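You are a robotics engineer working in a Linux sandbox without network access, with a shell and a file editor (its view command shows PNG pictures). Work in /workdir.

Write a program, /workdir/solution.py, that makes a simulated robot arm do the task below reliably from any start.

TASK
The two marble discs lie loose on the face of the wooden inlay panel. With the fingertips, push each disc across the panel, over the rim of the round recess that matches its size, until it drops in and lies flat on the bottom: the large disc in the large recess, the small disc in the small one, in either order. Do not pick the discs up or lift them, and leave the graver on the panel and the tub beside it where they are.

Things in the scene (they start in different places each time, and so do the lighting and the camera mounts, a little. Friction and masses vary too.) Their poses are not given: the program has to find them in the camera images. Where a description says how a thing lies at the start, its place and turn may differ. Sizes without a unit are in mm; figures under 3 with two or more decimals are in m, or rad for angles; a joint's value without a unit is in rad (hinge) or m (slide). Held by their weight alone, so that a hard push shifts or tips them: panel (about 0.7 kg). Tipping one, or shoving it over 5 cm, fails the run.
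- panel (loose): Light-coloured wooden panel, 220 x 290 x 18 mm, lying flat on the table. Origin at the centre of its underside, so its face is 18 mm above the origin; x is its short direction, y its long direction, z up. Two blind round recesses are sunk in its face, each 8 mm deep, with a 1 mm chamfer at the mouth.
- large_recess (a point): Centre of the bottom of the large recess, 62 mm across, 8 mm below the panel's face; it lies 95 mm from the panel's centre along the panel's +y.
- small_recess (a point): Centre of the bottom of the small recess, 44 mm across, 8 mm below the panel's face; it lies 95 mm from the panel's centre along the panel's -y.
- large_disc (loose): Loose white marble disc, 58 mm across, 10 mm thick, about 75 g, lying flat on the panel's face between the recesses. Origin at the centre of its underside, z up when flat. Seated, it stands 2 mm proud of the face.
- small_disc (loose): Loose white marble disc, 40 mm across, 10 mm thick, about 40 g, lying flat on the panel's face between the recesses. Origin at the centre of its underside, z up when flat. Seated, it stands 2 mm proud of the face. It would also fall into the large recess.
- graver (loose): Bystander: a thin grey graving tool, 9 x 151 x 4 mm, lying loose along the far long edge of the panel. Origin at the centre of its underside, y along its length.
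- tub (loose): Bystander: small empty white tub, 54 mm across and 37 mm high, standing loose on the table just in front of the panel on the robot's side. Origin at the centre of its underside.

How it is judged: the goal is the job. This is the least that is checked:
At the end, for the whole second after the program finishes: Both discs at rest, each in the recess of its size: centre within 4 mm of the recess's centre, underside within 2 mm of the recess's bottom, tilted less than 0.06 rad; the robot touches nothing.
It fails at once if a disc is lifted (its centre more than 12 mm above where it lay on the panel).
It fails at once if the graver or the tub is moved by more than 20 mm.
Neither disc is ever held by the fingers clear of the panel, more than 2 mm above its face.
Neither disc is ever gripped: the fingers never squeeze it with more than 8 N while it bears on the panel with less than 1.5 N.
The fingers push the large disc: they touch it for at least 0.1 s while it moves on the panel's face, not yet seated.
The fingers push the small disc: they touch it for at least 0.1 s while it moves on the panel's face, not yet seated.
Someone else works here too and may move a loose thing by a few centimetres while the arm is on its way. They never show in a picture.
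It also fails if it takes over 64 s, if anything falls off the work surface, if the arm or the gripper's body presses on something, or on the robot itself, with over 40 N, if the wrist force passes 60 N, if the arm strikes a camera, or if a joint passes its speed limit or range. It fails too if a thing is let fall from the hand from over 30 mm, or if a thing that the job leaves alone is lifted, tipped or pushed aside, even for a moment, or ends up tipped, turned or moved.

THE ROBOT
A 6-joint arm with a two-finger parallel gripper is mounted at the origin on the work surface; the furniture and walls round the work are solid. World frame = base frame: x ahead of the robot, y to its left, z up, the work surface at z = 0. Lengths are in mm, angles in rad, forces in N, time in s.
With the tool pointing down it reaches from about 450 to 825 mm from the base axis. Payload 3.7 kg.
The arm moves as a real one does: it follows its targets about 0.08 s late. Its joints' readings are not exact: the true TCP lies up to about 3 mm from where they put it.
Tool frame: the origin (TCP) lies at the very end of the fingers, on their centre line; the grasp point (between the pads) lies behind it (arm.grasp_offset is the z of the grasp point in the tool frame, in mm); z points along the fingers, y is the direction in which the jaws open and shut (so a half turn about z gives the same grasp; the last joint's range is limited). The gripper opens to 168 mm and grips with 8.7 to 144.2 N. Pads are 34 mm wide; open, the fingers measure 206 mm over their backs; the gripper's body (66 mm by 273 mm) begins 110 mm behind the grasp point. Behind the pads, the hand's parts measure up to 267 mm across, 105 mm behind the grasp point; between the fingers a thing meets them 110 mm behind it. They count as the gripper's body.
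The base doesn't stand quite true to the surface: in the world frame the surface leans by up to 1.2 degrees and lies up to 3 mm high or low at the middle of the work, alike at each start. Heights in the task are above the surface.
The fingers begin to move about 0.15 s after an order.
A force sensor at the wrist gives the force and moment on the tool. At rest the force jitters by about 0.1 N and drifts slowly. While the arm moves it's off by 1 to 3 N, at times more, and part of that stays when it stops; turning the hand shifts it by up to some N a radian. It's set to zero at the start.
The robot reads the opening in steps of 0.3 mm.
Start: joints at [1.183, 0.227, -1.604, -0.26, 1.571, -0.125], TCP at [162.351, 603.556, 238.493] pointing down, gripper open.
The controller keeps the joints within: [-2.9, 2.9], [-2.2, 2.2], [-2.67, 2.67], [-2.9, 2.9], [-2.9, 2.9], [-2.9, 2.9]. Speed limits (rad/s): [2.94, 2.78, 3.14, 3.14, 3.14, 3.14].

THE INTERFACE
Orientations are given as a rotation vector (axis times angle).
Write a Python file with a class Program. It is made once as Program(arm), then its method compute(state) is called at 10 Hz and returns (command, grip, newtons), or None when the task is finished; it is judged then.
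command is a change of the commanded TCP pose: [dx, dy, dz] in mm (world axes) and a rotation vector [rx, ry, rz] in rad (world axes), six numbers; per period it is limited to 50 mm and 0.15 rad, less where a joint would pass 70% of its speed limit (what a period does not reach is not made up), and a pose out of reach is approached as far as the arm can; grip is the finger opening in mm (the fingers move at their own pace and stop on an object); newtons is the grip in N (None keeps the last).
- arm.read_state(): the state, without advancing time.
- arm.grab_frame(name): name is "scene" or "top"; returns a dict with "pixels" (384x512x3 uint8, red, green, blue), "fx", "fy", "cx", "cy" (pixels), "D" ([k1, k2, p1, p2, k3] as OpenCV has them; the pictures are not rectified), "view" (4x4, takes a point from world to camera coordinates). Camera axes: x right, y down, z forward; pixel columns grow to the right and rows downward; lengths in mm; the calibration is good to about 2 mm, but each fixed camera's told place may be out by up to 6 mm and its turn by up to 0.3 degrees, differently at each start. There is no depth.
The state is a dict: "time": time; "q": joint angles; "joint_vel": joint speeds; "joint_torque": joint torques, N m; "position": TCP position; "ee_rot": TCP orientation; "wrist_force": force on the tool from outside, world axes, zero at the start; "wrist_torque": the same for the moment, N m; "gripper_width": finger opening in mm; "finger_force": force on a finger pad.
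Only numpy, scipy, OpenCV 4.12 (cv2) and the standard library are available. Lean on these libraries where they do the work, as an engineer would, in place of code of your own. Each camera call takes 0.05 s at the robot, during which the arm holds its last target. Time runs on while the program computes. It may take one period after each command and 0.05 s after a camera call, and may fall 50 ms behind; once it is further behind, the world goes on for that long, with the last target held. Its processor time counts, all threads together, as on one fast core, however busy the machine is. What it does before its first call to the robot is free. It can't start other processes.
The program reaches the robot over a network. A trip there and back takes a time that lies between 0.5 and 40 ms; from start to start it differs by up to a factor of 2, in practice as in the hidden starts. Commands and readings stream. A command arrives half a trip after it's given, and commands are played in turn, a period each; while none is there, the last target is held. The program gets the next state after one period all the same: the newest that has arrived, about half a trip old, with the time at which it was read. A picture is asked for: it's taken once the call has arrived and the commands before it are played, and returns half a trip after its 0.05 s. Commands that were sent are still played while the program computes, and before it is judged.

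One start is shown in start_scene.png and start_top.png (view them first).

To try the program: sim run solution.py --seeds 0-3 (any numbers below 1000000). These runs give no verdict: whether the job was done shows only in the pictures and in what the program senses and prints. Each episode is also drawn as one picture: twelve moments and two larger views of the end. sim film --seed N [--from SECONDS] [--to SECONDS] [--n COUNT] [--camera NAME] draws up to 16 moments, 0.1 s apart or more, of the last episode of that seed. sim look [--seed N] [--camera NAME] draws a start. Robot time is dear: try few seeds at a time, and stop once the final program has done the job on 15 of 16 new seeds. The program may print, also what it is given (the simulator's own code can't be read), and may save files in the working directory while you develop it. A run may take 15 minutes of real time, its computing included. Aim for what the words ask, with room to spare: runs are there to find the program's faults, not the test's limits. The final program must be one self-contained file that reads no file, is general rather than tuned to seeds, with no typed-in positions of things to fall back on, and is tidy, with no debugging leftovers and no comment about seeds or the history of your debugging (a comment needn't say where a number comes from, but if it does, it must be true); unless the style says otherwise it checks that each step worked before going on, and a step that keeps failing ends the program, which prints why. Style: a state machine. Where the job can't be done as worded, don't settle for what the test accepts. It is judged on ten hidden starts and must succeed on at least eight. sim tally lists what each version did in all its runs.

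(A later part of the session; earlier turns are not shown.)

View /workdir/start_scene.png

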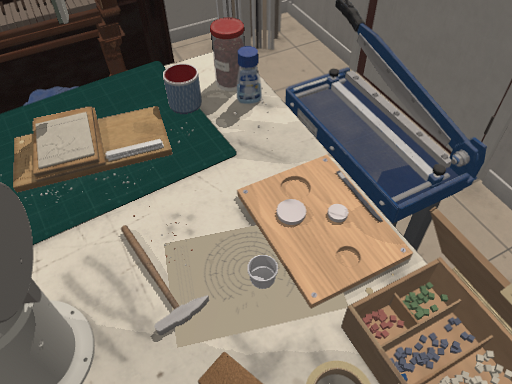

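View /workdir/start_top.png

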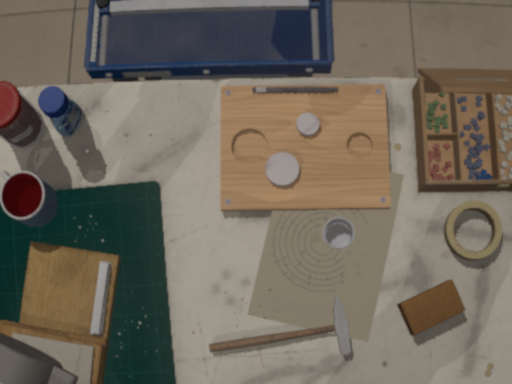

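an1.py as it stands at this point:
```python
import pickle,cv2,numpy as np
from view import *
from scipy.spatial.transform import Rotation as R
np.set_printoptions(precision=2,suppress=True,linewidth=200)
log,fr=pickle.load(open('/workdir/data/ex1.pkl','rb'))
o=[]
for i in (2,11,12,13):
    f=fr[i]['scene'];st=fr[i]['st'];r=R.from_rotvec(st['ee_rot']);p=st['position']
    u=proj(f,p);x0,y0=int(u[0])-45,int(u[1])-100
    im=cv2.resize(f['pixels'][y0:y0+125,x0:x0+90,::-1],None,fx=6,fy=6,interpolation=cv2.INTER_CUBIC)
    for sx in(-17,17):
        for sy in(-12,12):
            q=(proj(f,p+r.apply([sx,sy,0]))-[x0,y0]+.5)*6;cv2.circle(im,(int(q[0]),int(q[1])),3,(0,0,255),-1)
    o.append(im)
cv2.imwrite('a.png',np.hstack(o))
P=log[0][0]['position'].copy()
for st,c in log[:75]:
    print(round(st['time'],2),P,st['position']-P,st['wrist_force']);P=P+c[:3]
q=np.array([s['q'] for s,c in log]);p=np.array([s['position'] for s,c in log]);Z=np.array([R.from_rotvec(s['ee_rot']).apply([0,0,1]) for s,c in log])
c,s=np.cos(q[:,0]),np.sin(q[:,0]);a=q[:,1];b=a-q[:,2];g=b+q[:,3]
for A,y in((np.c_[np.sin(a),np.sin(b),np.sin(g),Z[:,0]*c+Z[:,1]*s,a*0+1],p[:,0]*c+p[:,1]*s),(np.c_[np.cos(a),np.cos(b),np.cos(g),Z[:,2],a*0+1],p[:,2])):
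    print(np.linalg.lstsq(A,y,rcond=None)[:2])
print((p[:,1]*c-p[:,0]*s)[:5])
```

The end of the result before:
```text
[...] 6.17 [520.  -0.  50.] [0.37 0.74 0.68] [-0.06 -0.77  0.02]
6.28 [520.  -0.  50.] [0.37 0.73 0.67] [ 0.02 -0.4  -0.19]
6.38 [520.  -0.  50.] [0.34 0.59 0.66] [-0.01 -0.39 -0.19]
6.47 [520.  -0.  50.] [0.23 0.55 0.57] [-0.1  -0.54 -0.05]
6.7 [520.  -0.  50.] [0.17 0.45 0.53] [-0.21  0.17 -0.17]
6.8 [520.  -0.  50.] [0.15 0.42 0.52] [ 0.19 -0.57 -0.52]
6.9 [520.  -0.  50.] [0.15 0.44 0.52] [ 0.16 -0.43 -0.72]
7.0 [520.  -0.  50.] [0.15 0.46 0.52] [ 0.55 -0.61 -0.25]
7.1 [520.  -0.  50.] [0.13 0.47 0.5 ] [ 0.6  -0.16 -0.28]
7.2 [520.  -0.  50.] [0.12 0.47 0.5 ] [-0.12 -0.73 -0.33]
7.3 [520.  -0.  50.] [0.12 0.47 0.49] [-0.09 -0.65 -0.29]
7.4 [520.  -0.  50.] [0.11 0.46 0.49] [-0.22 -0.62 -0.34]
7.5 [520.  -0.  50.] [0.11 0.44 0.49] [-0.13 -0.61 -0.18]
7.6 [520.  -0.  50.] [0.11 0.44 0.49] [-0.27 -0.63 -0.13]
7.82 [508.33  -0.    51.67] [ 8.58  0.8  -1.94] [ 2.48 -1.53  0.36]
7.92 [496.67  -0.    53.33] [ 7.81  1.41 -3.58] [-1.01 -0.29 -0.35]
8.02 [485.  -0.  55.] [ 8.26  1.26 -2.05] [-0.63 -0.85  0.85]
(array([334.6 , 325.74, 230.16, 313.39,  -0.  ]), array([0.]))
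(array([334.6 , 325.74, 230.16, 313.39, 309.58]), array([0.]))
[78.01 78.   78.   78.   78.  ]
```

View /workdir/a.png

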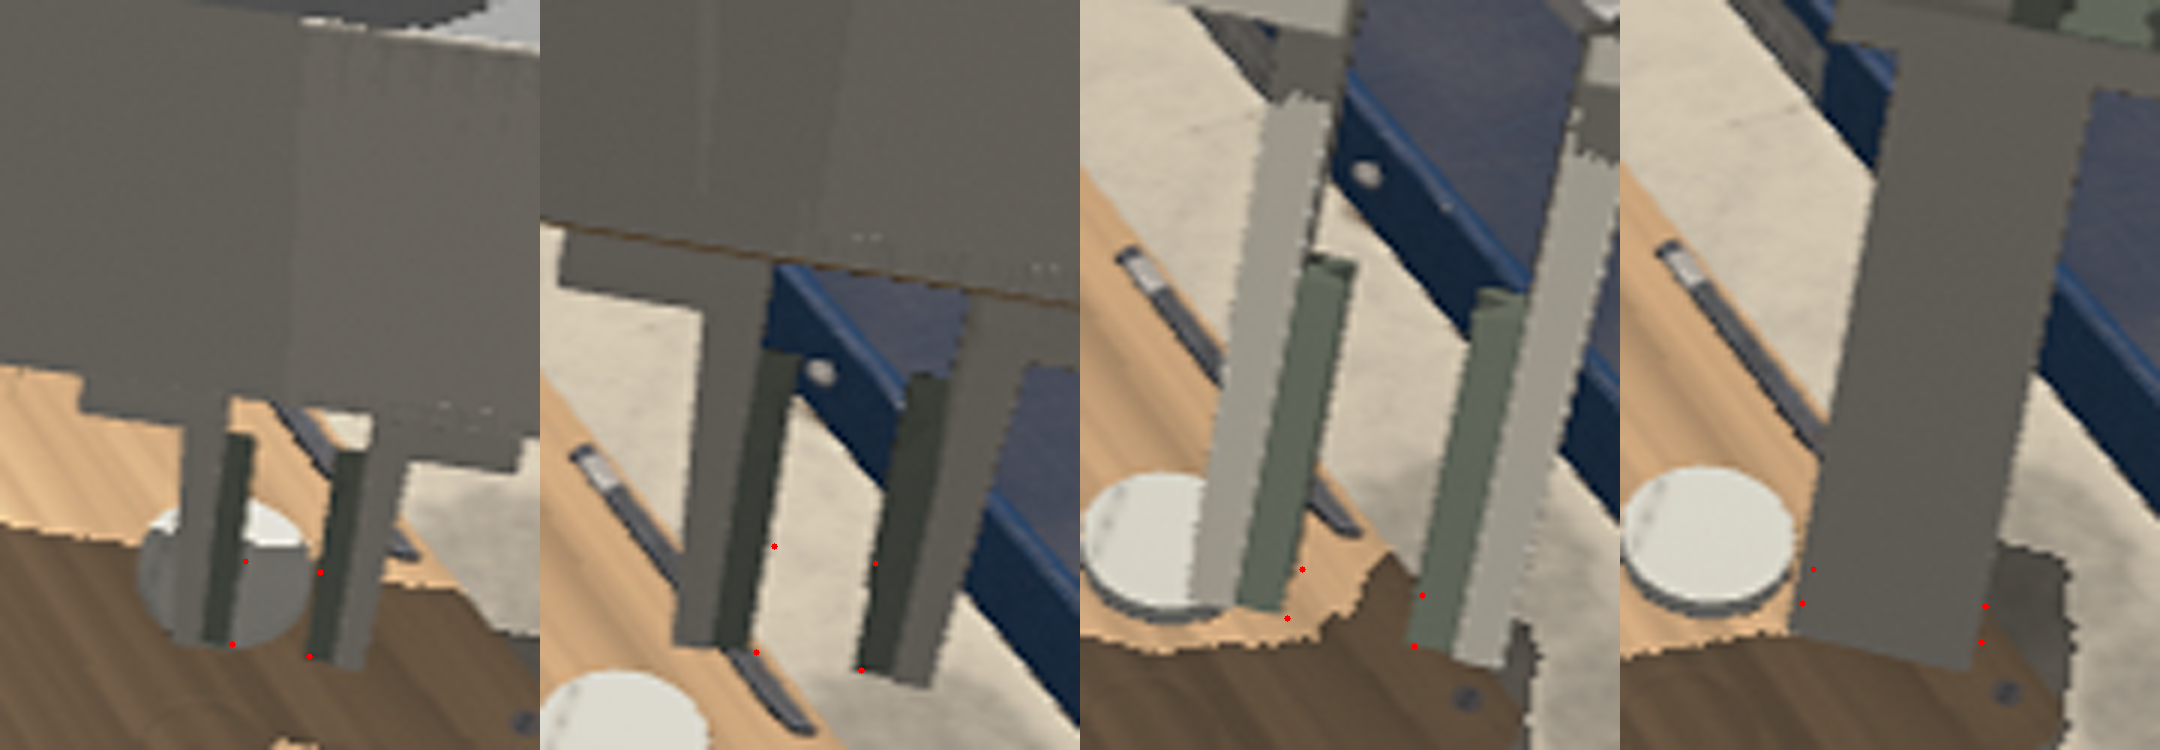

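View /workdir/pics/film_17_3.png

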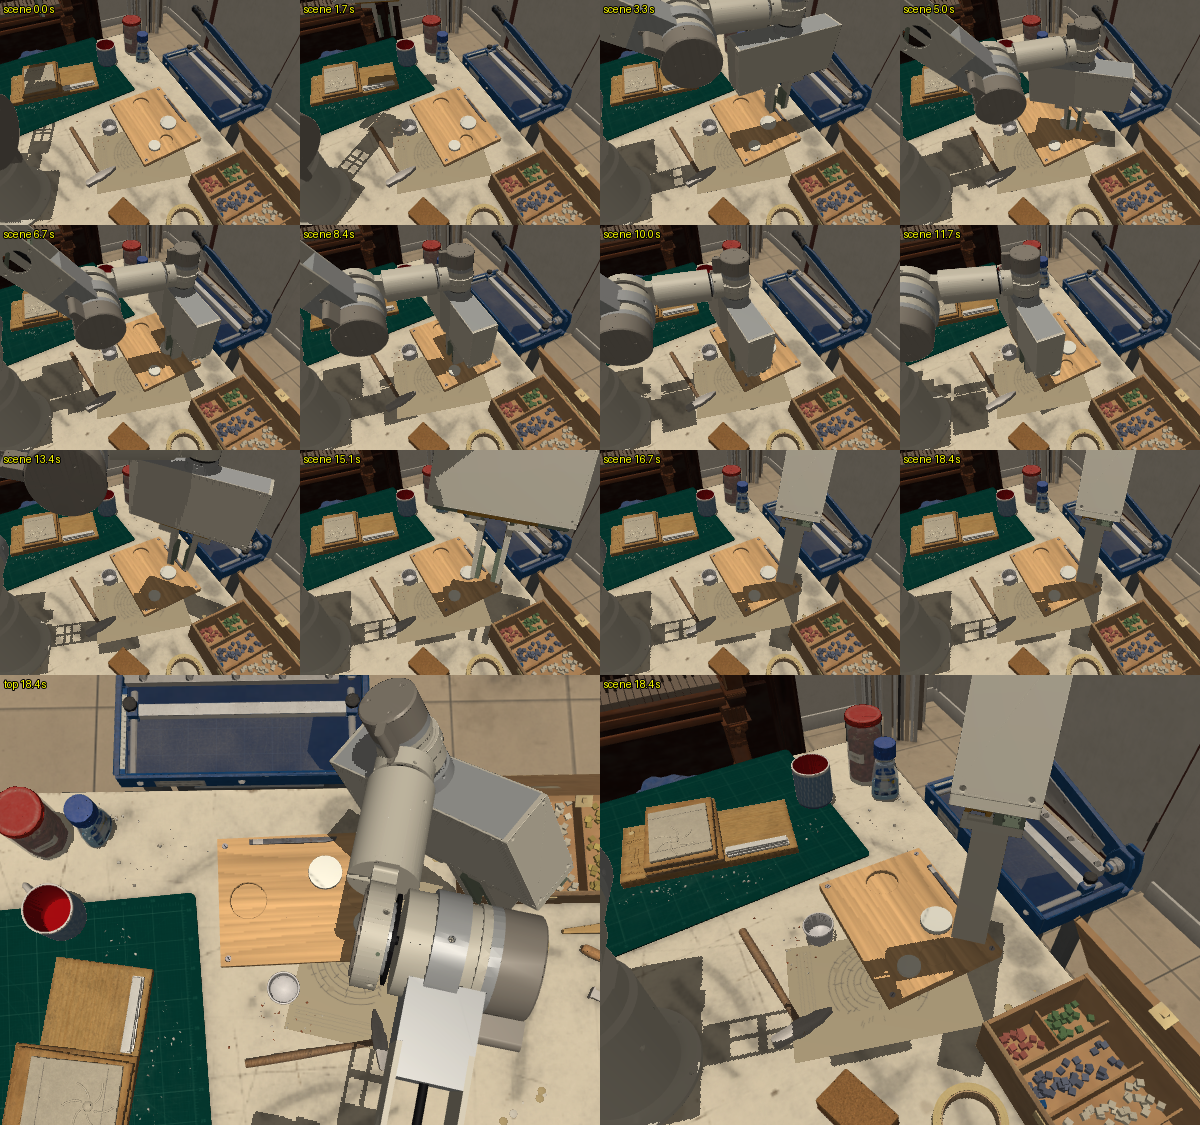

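```bash
cd /workdir; cat > vision_part.py <<'E'
"""Push two marble discs into their recesses in an inlay panel.

The half-open fingers form a nest: their two inner front edges centre a disc
and carry it along.  The hand leans a little towards the disc, so that the
heels of the fingers ride high over the graver and the disc can drop freely.
The height of the panel's face is found by touch.  The cameras' error is found
by pushing a disc to a known place short of its recess and looking at it there.

Lengths are in mm, angles in rad, forces in N.
"""
from dataclasses import dataclass

import cv2
import numpy as np
from scipy.ndimage import gaussian_filter1d, map_coordinates
from scipy.optimize import least_squares
from scipy.spatial.transform import Rotation

cv2.setNumThreads(1)


@dataclass(frozen=True)
class Disc:
    name: str
    radius: float
    recess: tuple           # centre, panel frame
    recess_radius: float
    gap: float              # finger opening that forms its nest


LARGE = Disc("large", 29.0, (0.0, 95.0), 31.0, 36.0)
SMALL = Disc("small", 20.0, (0.0, -95.0), 22.0, 27.0)
DISCS = (LARGE, SMALL)
OTHER = {LARGE: SMALL, SMALL: LARGE}

PANEL_HALF = np.array([110.0, 145.0])
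FACE = 18.0
DISC_HEIGHT = 10.0
RECESS_DEPTH = 8.0
GRAVER_HALF = np.array([4.5, 75.5])
TUB_RADIUS = 27.0
TUB_HEIGHT = 37.0


class StepFailed(Exception):
    """A step did not work; the message says why."""


# ---------------------------------------------------------------- geometry

def unit(angle):
    return np.stack([np.cos(angle), np.sin(angle)], axis=-1)


def bearing(v):
    return np.arctan2(v[..., 1], v[..., 0])


def norm(v):
    return np.linalg.norm(v, axis=-1)


def wrap(angle, period=2 * np.pi):
    return (angle + period / 2) % period - period / 2


def rotate(v, angle):
    v = np.asarray(v, float)
    return v[..., :1] * unit(angle) + v[..., 1:] * unit(angle + np.pi / 2)


def to_world(panel, xy):
    """Panel frame to world; a panel pose is (x, y, yaw)."""
    return panel[:2] + rotate(xy, panel[2])


def to_panel(panel, xy):
    return rotate(xy - panel[:2], -panel[2])


def grid(low, high, step):
    axes = [np.arange(a, b + step / 2, step) for a, b in zip(low, high)]
    return np.stack(np.meshgrid(*axes, indexing="ij"), axis=-1)


# ------------------------------------------------------------------ vision

RAYS = unit(np.linspace(0, 2 * np.pi, 64, endpoint=False))


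class Picture:
    """A camera frame, read at points of level planes in the world."""

    def __init__(self, frame):
        self.K = np.array([[frame["fx"], 0, frame["cx"]], [0, frame["fy"], frame["cy"]], [0, 0, 1]])
        self.D = np.asarray(frame["D"], float)
        view = np.asarray(frame["view"], float)
        self.R, self.t = view[:3, :3], view[:3, 3]
        self.eye = -self.R.T @ self.t
        red, self.green, self.blue = cv2.split(frame["pixels"].astype(np.float32))
        # High on wood, lit or shaded; low on marble, steel and the table.
        self.warmth = (red - self.blue) / (red + self.blue + 1)

    def sample(self, channel, xy, z):
        points = np.insert(xy.reshape(-1, 2), 2, z, axis=1)
        uv = cv2.projectPoints(points, cv2.Rodrigues(self.R)[0], self.t, self.K, self.D)[0][:, 0]
        return map_coordinates(channel, uv.T[::-1], order=1, mode="nearest").reshape(xy.shape[:-1])

    def parallax(self, xy, z):
        """Sideways run of the line of sight through a point, per mm of height."""
        return (self.eye[:2] - xy) / (self.eye[2] - z)

    def edges(self, channel, points, normals, z, reach):
        """Where the channel falls most steeply along each normal, and how steeply."""
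        step = 0.25
        s = np.arange(-reach, reach + step, step)
        profiles = self.sample(channel, points[:, None] + s[:, None] * normals[:, None], z)
        fall = -gaussian_filter1d(profiles, 1.0 / step, order=1, mode="nearest") / step
        return points + s[fall.argmax(axis=1), None] * normals, fall.max(axis=1)


def find_panel(top):
    """Rough pose of the wood-coloured rectangle that has the panel's size."""
    step = 3.0
    area = grid((270, -360), (780, 360), step)
    warmth = cv2.blur(top.sample(top.warmth, area, FACE), (2, 2))
    best_error, best = 45.0, None
    for level in np.arange(0.08, 0.46, 0.02):
        mask = cv2.morphologyEx(np.uint8(warmth > level), cv2.MORPH_OPEN, np.ones((5, 5), np.uint8))
        for contour in cv2.findContours(mask, cv2.RETR_EXTERNAL, cv2.CHAIN_APPROX_SIMPLE)[0]:
            outline = np.float32(area[contour[:, 0, 1], contour[:, 0, 0]])
            centre, size, degrees = cv2.minAreaRect(outline)
            unfilled = abs(1 - cv2.contourArea(outline) / (4 * PANEL_HALF.prod()))
            error = np.abs(np.sort(size) - 2 * PANEL_HALF).sum() + 100 * unfilled
            if error < best_error:
                yaw = np.radians(degrees + (90 if size[0] > size[1] else 0))
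                best_error, best = error, np.array([*centre, wrap(yaw, np.pi)])
    if best is None:
        raise StepFailed("the panel is not in sight")
    return best


def fit_panel(picture, panel, reaches):
    """Refine the panel's pose on its silhouette, as this camera sees it."""
    for reach in reaches:
        found, normals = [], []
        for normal in np.array([[1.0, 0], [-1, 0], [0, 1], [0, -1]]):
            side = to_world(panel, (normal + np.linspace(-0.95, 0.95, 40)[:, None] * normal[::-1]) * PANEL_HALF)
            outward = rotate(normal, panel[2])
            z = 0.0 if (picture.eye[:2] - side[0]) @ outward > 0 else FACE
            points, fall = picture.edges(picture.warmth, side, np.tile(outward, (40, 1)), z, reach)
            # The graver and the screws spoil the edge where they lie just inside it.
            inside = picture.sample(picture.warmth, points[:, None] - np.arange(4, 13, 2)[:, None] * outward, z)
            clean = (inside.min(axis=1) > 0.6 * np.percentile(inside, 80)) & (fall > 0.005)
            found += list(points[clean])
            normals += [normal] * clean.sum()
        if len(found) < 60:
            raise StepFailed("too little of the panel's outline is in sight")
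        found, normals = np.array(found), np.array(normals)

        def misfit(p):      # pose, and a margin that absorbs blur and scale
            return (to_panel(p[:3], found) * normals).sum(axis=1) - np.abs(normals) @ PANEL_HALF - p[3]

        fit = least_squares(misfit, [*panel, 0.0], loss="cauchy", f_scale=reach / 8, x_scale=[1, 1, 0.01, 1])
        panel = fit.x[:3]
    if np.median(np.abs(fit.fun)) > 1.5:
        raise StepFailed("the panel's outline does not fit")
    return panel


def orient_panel(top, panel):
    """Of the two half turns, take the one whose recess rims match the dark lines."""
    def rim_contrast(pose):
        total = 0.0
        for disc in DISCS:
            radii = disc.recess_radius + np.array([-1.0, 0, 1, 4])
            rings = top.sample(top.green, to_world(pose, disc.recess) + radii[:, None, None] * RAYS, FACE)
            total += np.clip(1 - rings[:3].min(axis=0) / (rings[3] + 1), -0.2, 0.2).mean()
        return total

    return max((panel, panel + [0, 0, np.pi]), key=rim_contrast)


def fit_disc(picture, centre, radius, z, reach):
    """Centre of a disc's bright top on the plane z, or None if its edge is not there."""
    for span in (reach, 3.0):
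        points, fall = picture.edges(picture.blue, centre + radius * RAYS, RAYS, z, span)
        fit = least_squares(lambda c: norm(points - c) - radius, centre, loss="cauchy", f_scale=span / 5)
        centre = fit.x
    return centre if np.mean((np.abs(fit.fun) < 1.3) & (fall > 2)) > 0.55 else None


def find_on_panel(top, panel):
    """Rough disc centres and points along the graver, in the panel frame."""
    step = 1.5
    area = grid(2 - PANEL_HALF, PANEL_HALF - 2, step)
    warmth = top.sample(top.warmth, to_world(panel, area), FACE + 2)
    bare = np.float32(warmth < (np.median(warmth) + np.percentile(warmth, 3)) / 2)
    centres = {}
    for disc in DISCS:
        span = step * np.ceil((disc.radius + 5) / step)
        r = norm(grid((-span, -span), (span, span), step))
        core, ring = r < disc.radius, (r > disc.radius + 1) & (r <= span)
        score = cv2.filter2D(bare, -1, core / core.sum() - 0.5 * ring / ring.sum(), borderType=cv2.BORDER_CONSTANT)
        if score.max() < 0.65:
            raise StepFailed(f"the {disc.name} disc is not in sight")
        centres[disc] = area.reshape(-1, 2)[score.argmax()]
        bare[norm(area - centres[disc]) < disc.radius + 4] = 0
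    count, labels, stats, _ = cv2.connectedComponentsWithStats(np.uint8(bare))
    if count < 2 or stats[1:, cv2.CC_STAT_AREA].max() * step ** 2 < GRAVER_HALF.prod():
        raise StepFailed("the graver is not in sight")
    blob = np.float32(area[labels == 1 + stats[1:, cv2.CC_STAT_AREA].argmax()])
    along, middle = cv2.fitLine(blob, cv2.DIST_L2, 0, 0.01, 0.01).reshape(2, 2)
    s = (blob - middle) @ along
    ends = min(s.min(), s.max() - 2 * GRAVER_HALF[1]), max(s.max(), s.min() + 2 * GRAVER_HALF[1])
    return centres, middle + np.linspace(*ends, 16)[:, None] * along


def find_tub(top, panel):
    """Centre of the tub's round rim beside the panel, in the panel frame."""
    step = 2.0
    area = grid(-PANEL_HALF - 110, PANEL_HALF + 110, step)
    image = np.log(top.sample(top.blue, to_world(panel, area), TUB_HEIGHT) + 10)
    slope = cv2.Sobel(image, -1, 0, 1) + 1j * cv2.Sobel(image, -1, 1, 0)
    # Squaring drops the sign of an edge: the rim may be lighter or darker than the table.
    edge = slope ** 2 / (np.abs(slope) ** 2 + 0.2 ** 2)
    offsets = grid((-32, -32), (32, 32), step)
    ring = np.abs(norm(offsets) - (TUB_RADIUS - 1)) < 2.5
    kernel = ring * np.exp(2j * bearing(offsets)) / ring.sum()
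    score = sum(cv2.filter2D(np.float32(part(edge)), -1, np.float32(part(kernel)), borderType=cv2.BORDER_CONSTANT)
                for part in (np.real, np.imag))
    score[(np.abs(area) < PANEL_HALF + TUB_RADIUS / 2).all(axis=-1)] = 0
    best = area.reshape(-1, 2)[score.argmax()]  #DBG
    DBG['tub']=(score.max(), score[norm(area-best)>20].max())  #DBG
    if score.max() < 0.3:
        raise StepFailed("the tub is not in sight")
    return area.reshape(-1, 2)[score.argmax()]


@dataclass
class Layout:
    """What one look shows.  All but the panel's poses are in the panel frame."""
    panel: np.ndarray           # pose by the top camera
    side_panel: np.ndarray      # pose by the scene camera
    centre: dict                # of each disc
    sunk: dict                  # depth of each disc's middle below its place on the face
    graver: np.ndarray
    tub: np.ndarray

    def seated(self, disc):
        return norm(self.centre[disc] - disc.recess) < 4.0 and self.sunk[disc] > RECESS_DEPTH - 2.0


def survey(top, side, previous):
    """Measure the layout, each camera against the panel as that camera sees it."""
    panel = fit_panel(top, find_panel(top), (8, 4))
    if previous is None:
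        panel = orient_panel(top, panel)
    else:
        panel[2] = previous.panel[2] + wrap(panel[2] - previous.panel[2], np.pi)
    side_panel = fit_panel(side, panel, (22, 8, 4))
    rough, graver = find_on_panel(top, panel)
    centre, sunk = {}, {}
    z = FACE + DISC_HEIGHT - RECESS_DEPTH / 2
    for disc in DISCS:
        rows, seen, guess = [], [], rough[disc]
        for picture, pose in ((top, panel), (side, side_panel)):
            xy = fit_disc(picture, to_world(pose, guess), disc.radius, z, 7.0)
            if xy is None:
                raise StepFailed(f"the edge of the {disc.name} disc is unclear")
            guess = to_panel(pose, xy)
            seen.append(guess)
            rows.append(np.c_[np.eye(2), rotate(picture.parallax(xy, z), -pose[2])])
        solution = np.linalg.lstsq(np.vstack(rows), np.concatenate(seen), rcond=None)[0]
        centre[disc], sunk[disc] = solution[:2], RECESS_DEPTH / 2 + solution[2]
        DBG[disc.name]=np.vstack(rows)@solution-np.concatenate(seen)  #DBG
    return Layout(panel, side_panel, centre, sunk, graver, find_tub(top, panel))
DBG={}  #DBG
E
cat > tv.py <<'E'
import pickle,glob,time
from vision_part import *
np.set_printoptions(precision=2,suppress=True,linewidth=220)
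def screws(p,pose):
    o=[]
    for s in([1,1],[1,-1],[-1,1],[-1,-1]):
        g=grid((-7,-7),(7,7),.5)+np.array(s)*[98,133];w=p.sample(p.warmth,to_world(pose,g),FACE);w=np.clip((np.percentile(w,70)+w.min())/2-w,0,9)
        o.append((g*w[...,None]).sum((0,1))/w.sum())
    return np.mean(o,0)
ims=[]
for p in sorted(glob.glob('data/cap*')):
    f=pickle.load(open(p,'rb'));t=time.process_time();T,S=Picture(f['top']),Picture(f['scene'])
    try:L=survey(T,S,None)
    except StepFailed as e: print(e,DBG);continue
    print('%.2f'%(time.process_time()-t),L.panel,L.side_panel-L.panel,*L.centre.values(),np.array([*L.sunk.values()]),L.tub,np.array(DBG['tub']),DBG['large'][:2],screws(T,L.panel),screws(S,L.side_panel))
    g=grid((-220,-180),(130,180),1);im=np.uint8(np.dstack([T.sample(f['top']['pixels'][...,c].astype(float),to_world(L.panel,g),FACE) for c in(2,1,0)])*1.3).copy()
    def c(xy,r,col):cv2.circle(im,(int((xy[1]+180)*16),int((xy[0]+220)*16)),int(r*16),col,1,cv2.LINE_AA,4)
    for d in DISCS:c(L.centre[d],d.radius,(0,0,255));c(d.recess,d.recess_radius+4,(255,0,0))
    c(L.tub,27,(0,255,0))
    for q in L.graver:c(q,2,(0,255,0))
    ims.append(im[::-1,::-1])
ims+=[ims[0]*0]*(16-len(ims))
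cv2.imwrite('a.png',np.vstack([np.hstack(ims[i:i+4]) for i in range(0,16,4)]))
E
python3 tv.py; python3 - <<'E'
import pickle,numpy as np,cv2
from vision_part import *
log,fr=pickle.load(open('/workdir/data/ex1.pkl','rb'))
T,S=Picture(fr[1]['top']),Picture(fr[1]['scene'])
def tri(a,b):
    n=[cv2.undistortPoints(np.float64([[u]]),p.K,p.D)[0].T for u,p in((a,T),(b,S))]
    X=cv2.triangulatePoints(np.c_[T.R,T.t],np.c_[S.R,S.t],*n);return (X[:3]/X[3]).T.round()
print('mug',tri((32,191),(173,67)),'blue',tri((61,97),(248,54)),'jar',tri((8,96),(229,30)))
E
```

View /workdir/a.png

```text
0.12 [522.95  49.59   0.18] [ 7.64 -6.33  0.  ] [ -52.88 -103.57] [19.53 22.93] [4.06 0.22] [-154.  -39.] [0.8  0.34] [-0.27  0.15] [-0.35 -0.55] [-0.82 -0.21]
0.11 [497.79  69.05  -0.2 ] [-0.82  4.21  0.  ] [35.14 22.56] [-68.73  65.96] [ 0.74 -0.76] [-154.  -25.] [0.7 0.3] [-0.96  0.12] [-0.34  0.01] [-2.9  -0.07]
0.10 [485.06  70.77   0.03] [0.05 5.91 0.01] [ 40.86 -37.85] [ -50.01 -100.55] [1.7  2.96] [-154.   39.] [0.58 0.3 ] [-0.39  0.15] [-0.43 -0.19] [-1.15 -0.33]
0.11 [525.09  79.19  -0.17] [-5.55  5.3   0.01] [36.06 28.16] [-64.29  -9.07] [1.2  2.14] [-154.   -9.] [0.79 0.36] [-0.86  0.15] [-0.85  0.21] [-2.87 -0.09]
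0.10 [464.1    8.27   0.15] [3.77 0.71 0.01] [37.39 -3.23] [-42.   -35.52] [0.61 2.22] [-154.   57.] [0.76 0.38] [-0.15  0.08] [-0.29 -0.48] [-0.82 -0.38]
0.11 [531.57  80.48  -0.17] [5.48 2.7  0.01] [39.66 35.79] [-47.23  36.69] [0.04 0.62] [-152.  -43.] [0.77 0.31] [-0.69  0.12] [-0.07  0.16] [-2.08  0.09]
0.11 [546.52  16.    -0.05] [3.69 7.32 0.  ] [-55.04  13.68] [ 37.75 -19.84] [1.59 1.92] [-156.   65.] [0.79 0.38] [-0.56  0.13] [-0.08 -0.07] [-1.14 -0.34]
0.10 [519.15  84.35   0.17] [-3.79  2.15 -0.  ] [-43.4   12.68] [ 44.81 -52.37] [1.65 1.81] [-156.   71.] [0.63 0.32] [ 0.01 -0.01] [-0.43  0.01] [-0.87 -0.32]
0.11 [512.27  81.87   0.11] [-7.83  5.49  0.  ] [-35.79  19.04] [33.62 -6.72] [1.24 0.88] [-154.  -23.] [0.81 0.31] [-0.36  0.14] [-0.22 -0.16] [-0.93 -0.02]
0.10 [459.9   27.57  -0.05] [6.75 2.56 0.01] [-41.9   31.78] [ 21.83 -25.1 ] [1.01 1.23] [-152.   43.] [0.72 0.35] [-0.43  0.09] [-0.09 -0.25] [-0.95 -0.29]
0.10 [494.17  25.21  -0.19] [3.78 0.07 0.  ] [-66.2  -89.75] [-66.94   7.67] [3.79 1.57] [-154.   59.] [0.73 0.43] [-0.68  0.05] [-0.4   0.19] [-1.78 -0.37]
0.11 [543.26   4.62  -0.14] [6.2  4.62 0.  ] [37.07  4.03] [-58.79 -47.54] [0.9  3.37] [-154.  -49.] [0.74 0.43] [-0.57  0.17] [-0.49 -0.21] [-2.16 -0.44]
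0.10 [520.3   14.28   0.16] [ 0.19 -4.6   0.  ] [35.63 32.26] [-40.07   7.58] [0.18 1.33] [-154.   -1.] [0.79 0.39] [ 0.08 -0.04] [-0.46 -0.36] [-0.28 -0.49]
0.10 [491.46  53.84   0.18] [-5.15  1.74  0.  ] [34.04 24.63] [-68.53 -81.95] [0.24 3.58] [-154.   73.] [0.66 0.31] [ 0.1  -0.05] [-0.47 -0.14] [-0.83 -0.35]
0.11 [480.68 107.35   0.15] [1.96 1.67 0.  ] [-43.4   21.65] [-61.51 -92.32] [1.18 4.41] [-146.   87.] [0.67 0.32] [-0.22  0.08] [-0.51 -0.06] [-1.04 -0.34]
0.11 [522.14  46.15   0.04] [ 1.07 -4.48 -0.  ] [-48.51  38.09] [33.47 -4.63] [0.42 0.67] [-156.   -5.] [0.78 0.37] [-0.12  0.04] [-0.91 -0.5 ] [-1.12 -0.32]
mug [[444. 471. 132.]] blue [[606. 421. 150.]] jar [[603. 514. 168.]]
```

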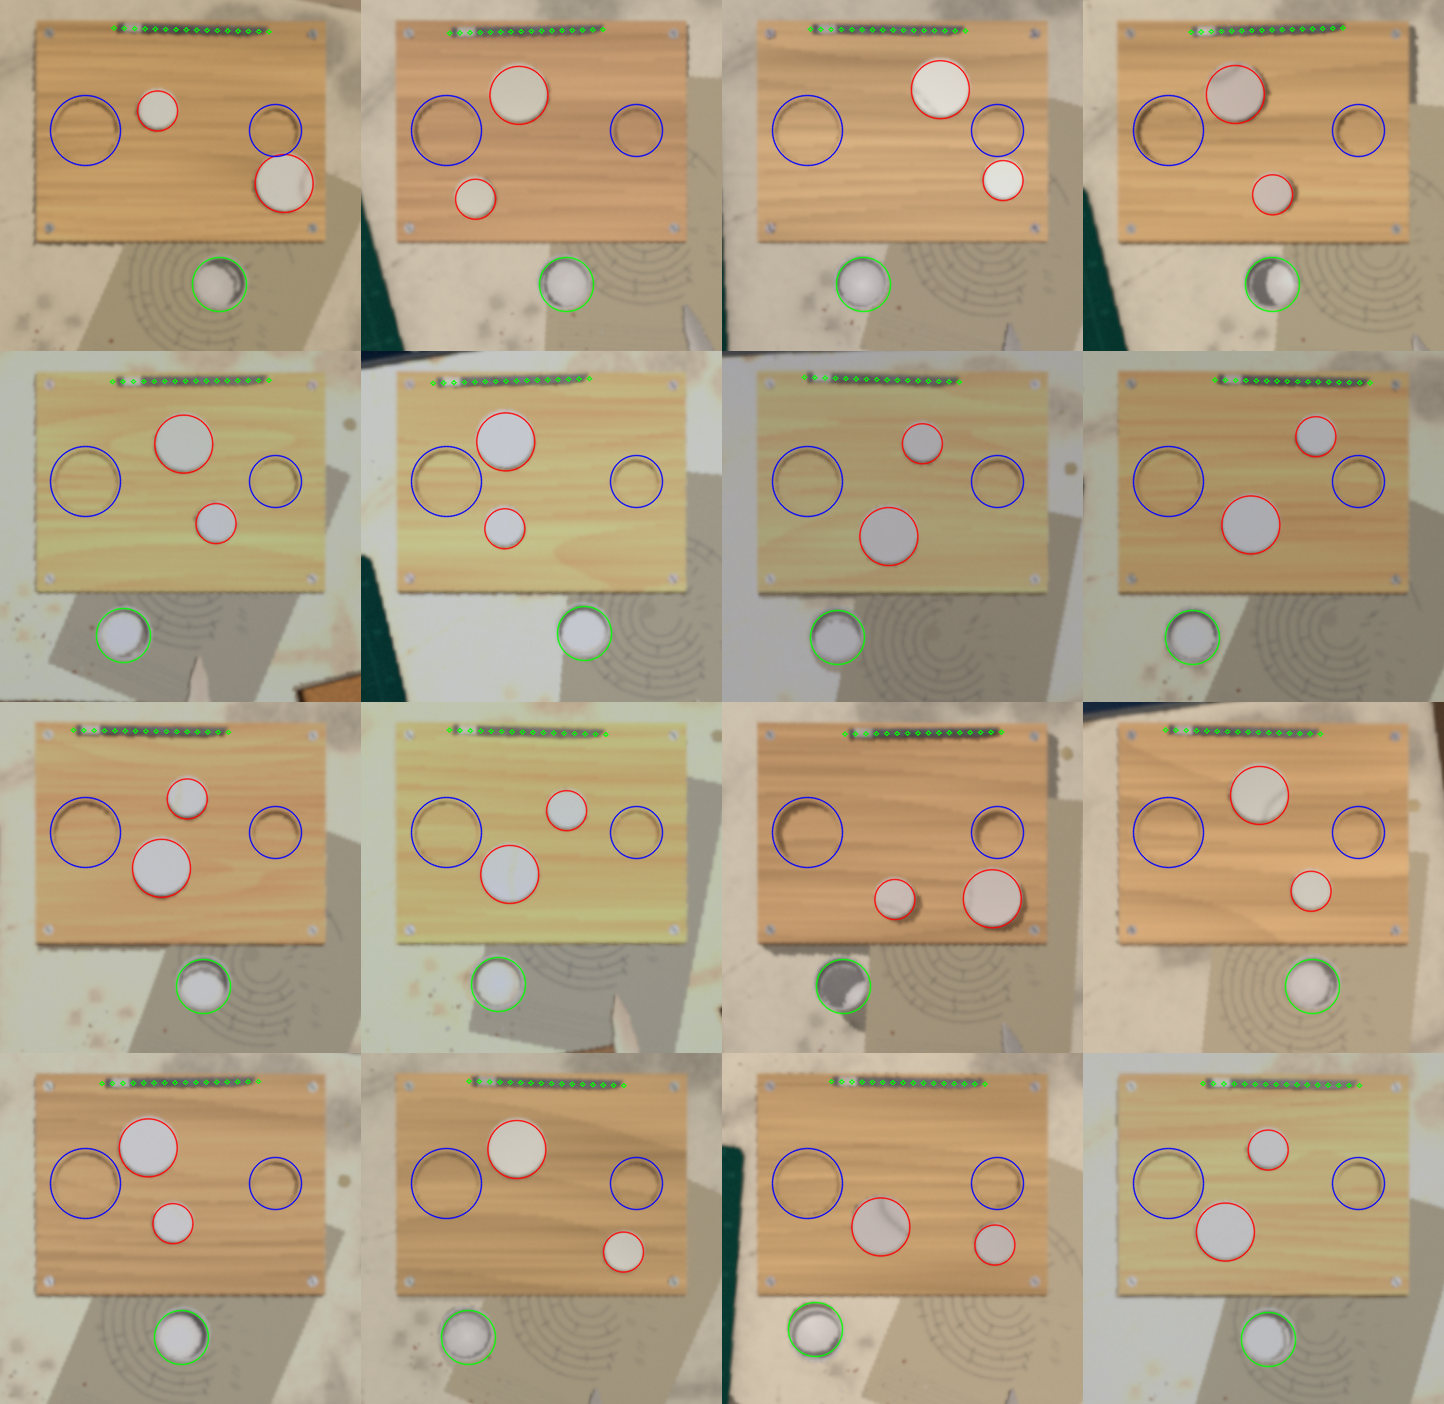

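```bash
cd /workdir; cat > t2.py <<'E'
import pickle,glob
from vision_part import *
ims=[]
for i in (0,1,3,4,6,10):
    f=pickle.load(open(sorted(glob.glob('data/cap*'))[i],'rb'));T,S=Picture(f['top']),Picture(f['scene']);L=survey(T,S,None)
    g=grid((-140,-175),(130,165),.5)
    ims.append(np.uint8(np.dstack([S.sample(f['scene']['pixels'][...,c].astype(float),to_world(L.side_panel,g),FACE) for c in(2,1,0)]))[::-1,::-1])
cv2.imwrite('a.png',np.vstack([np.hstack(ims[:3]),np.hstack(ims[3:])]))
E
python3 t2.py
```

View /workdir/a.png

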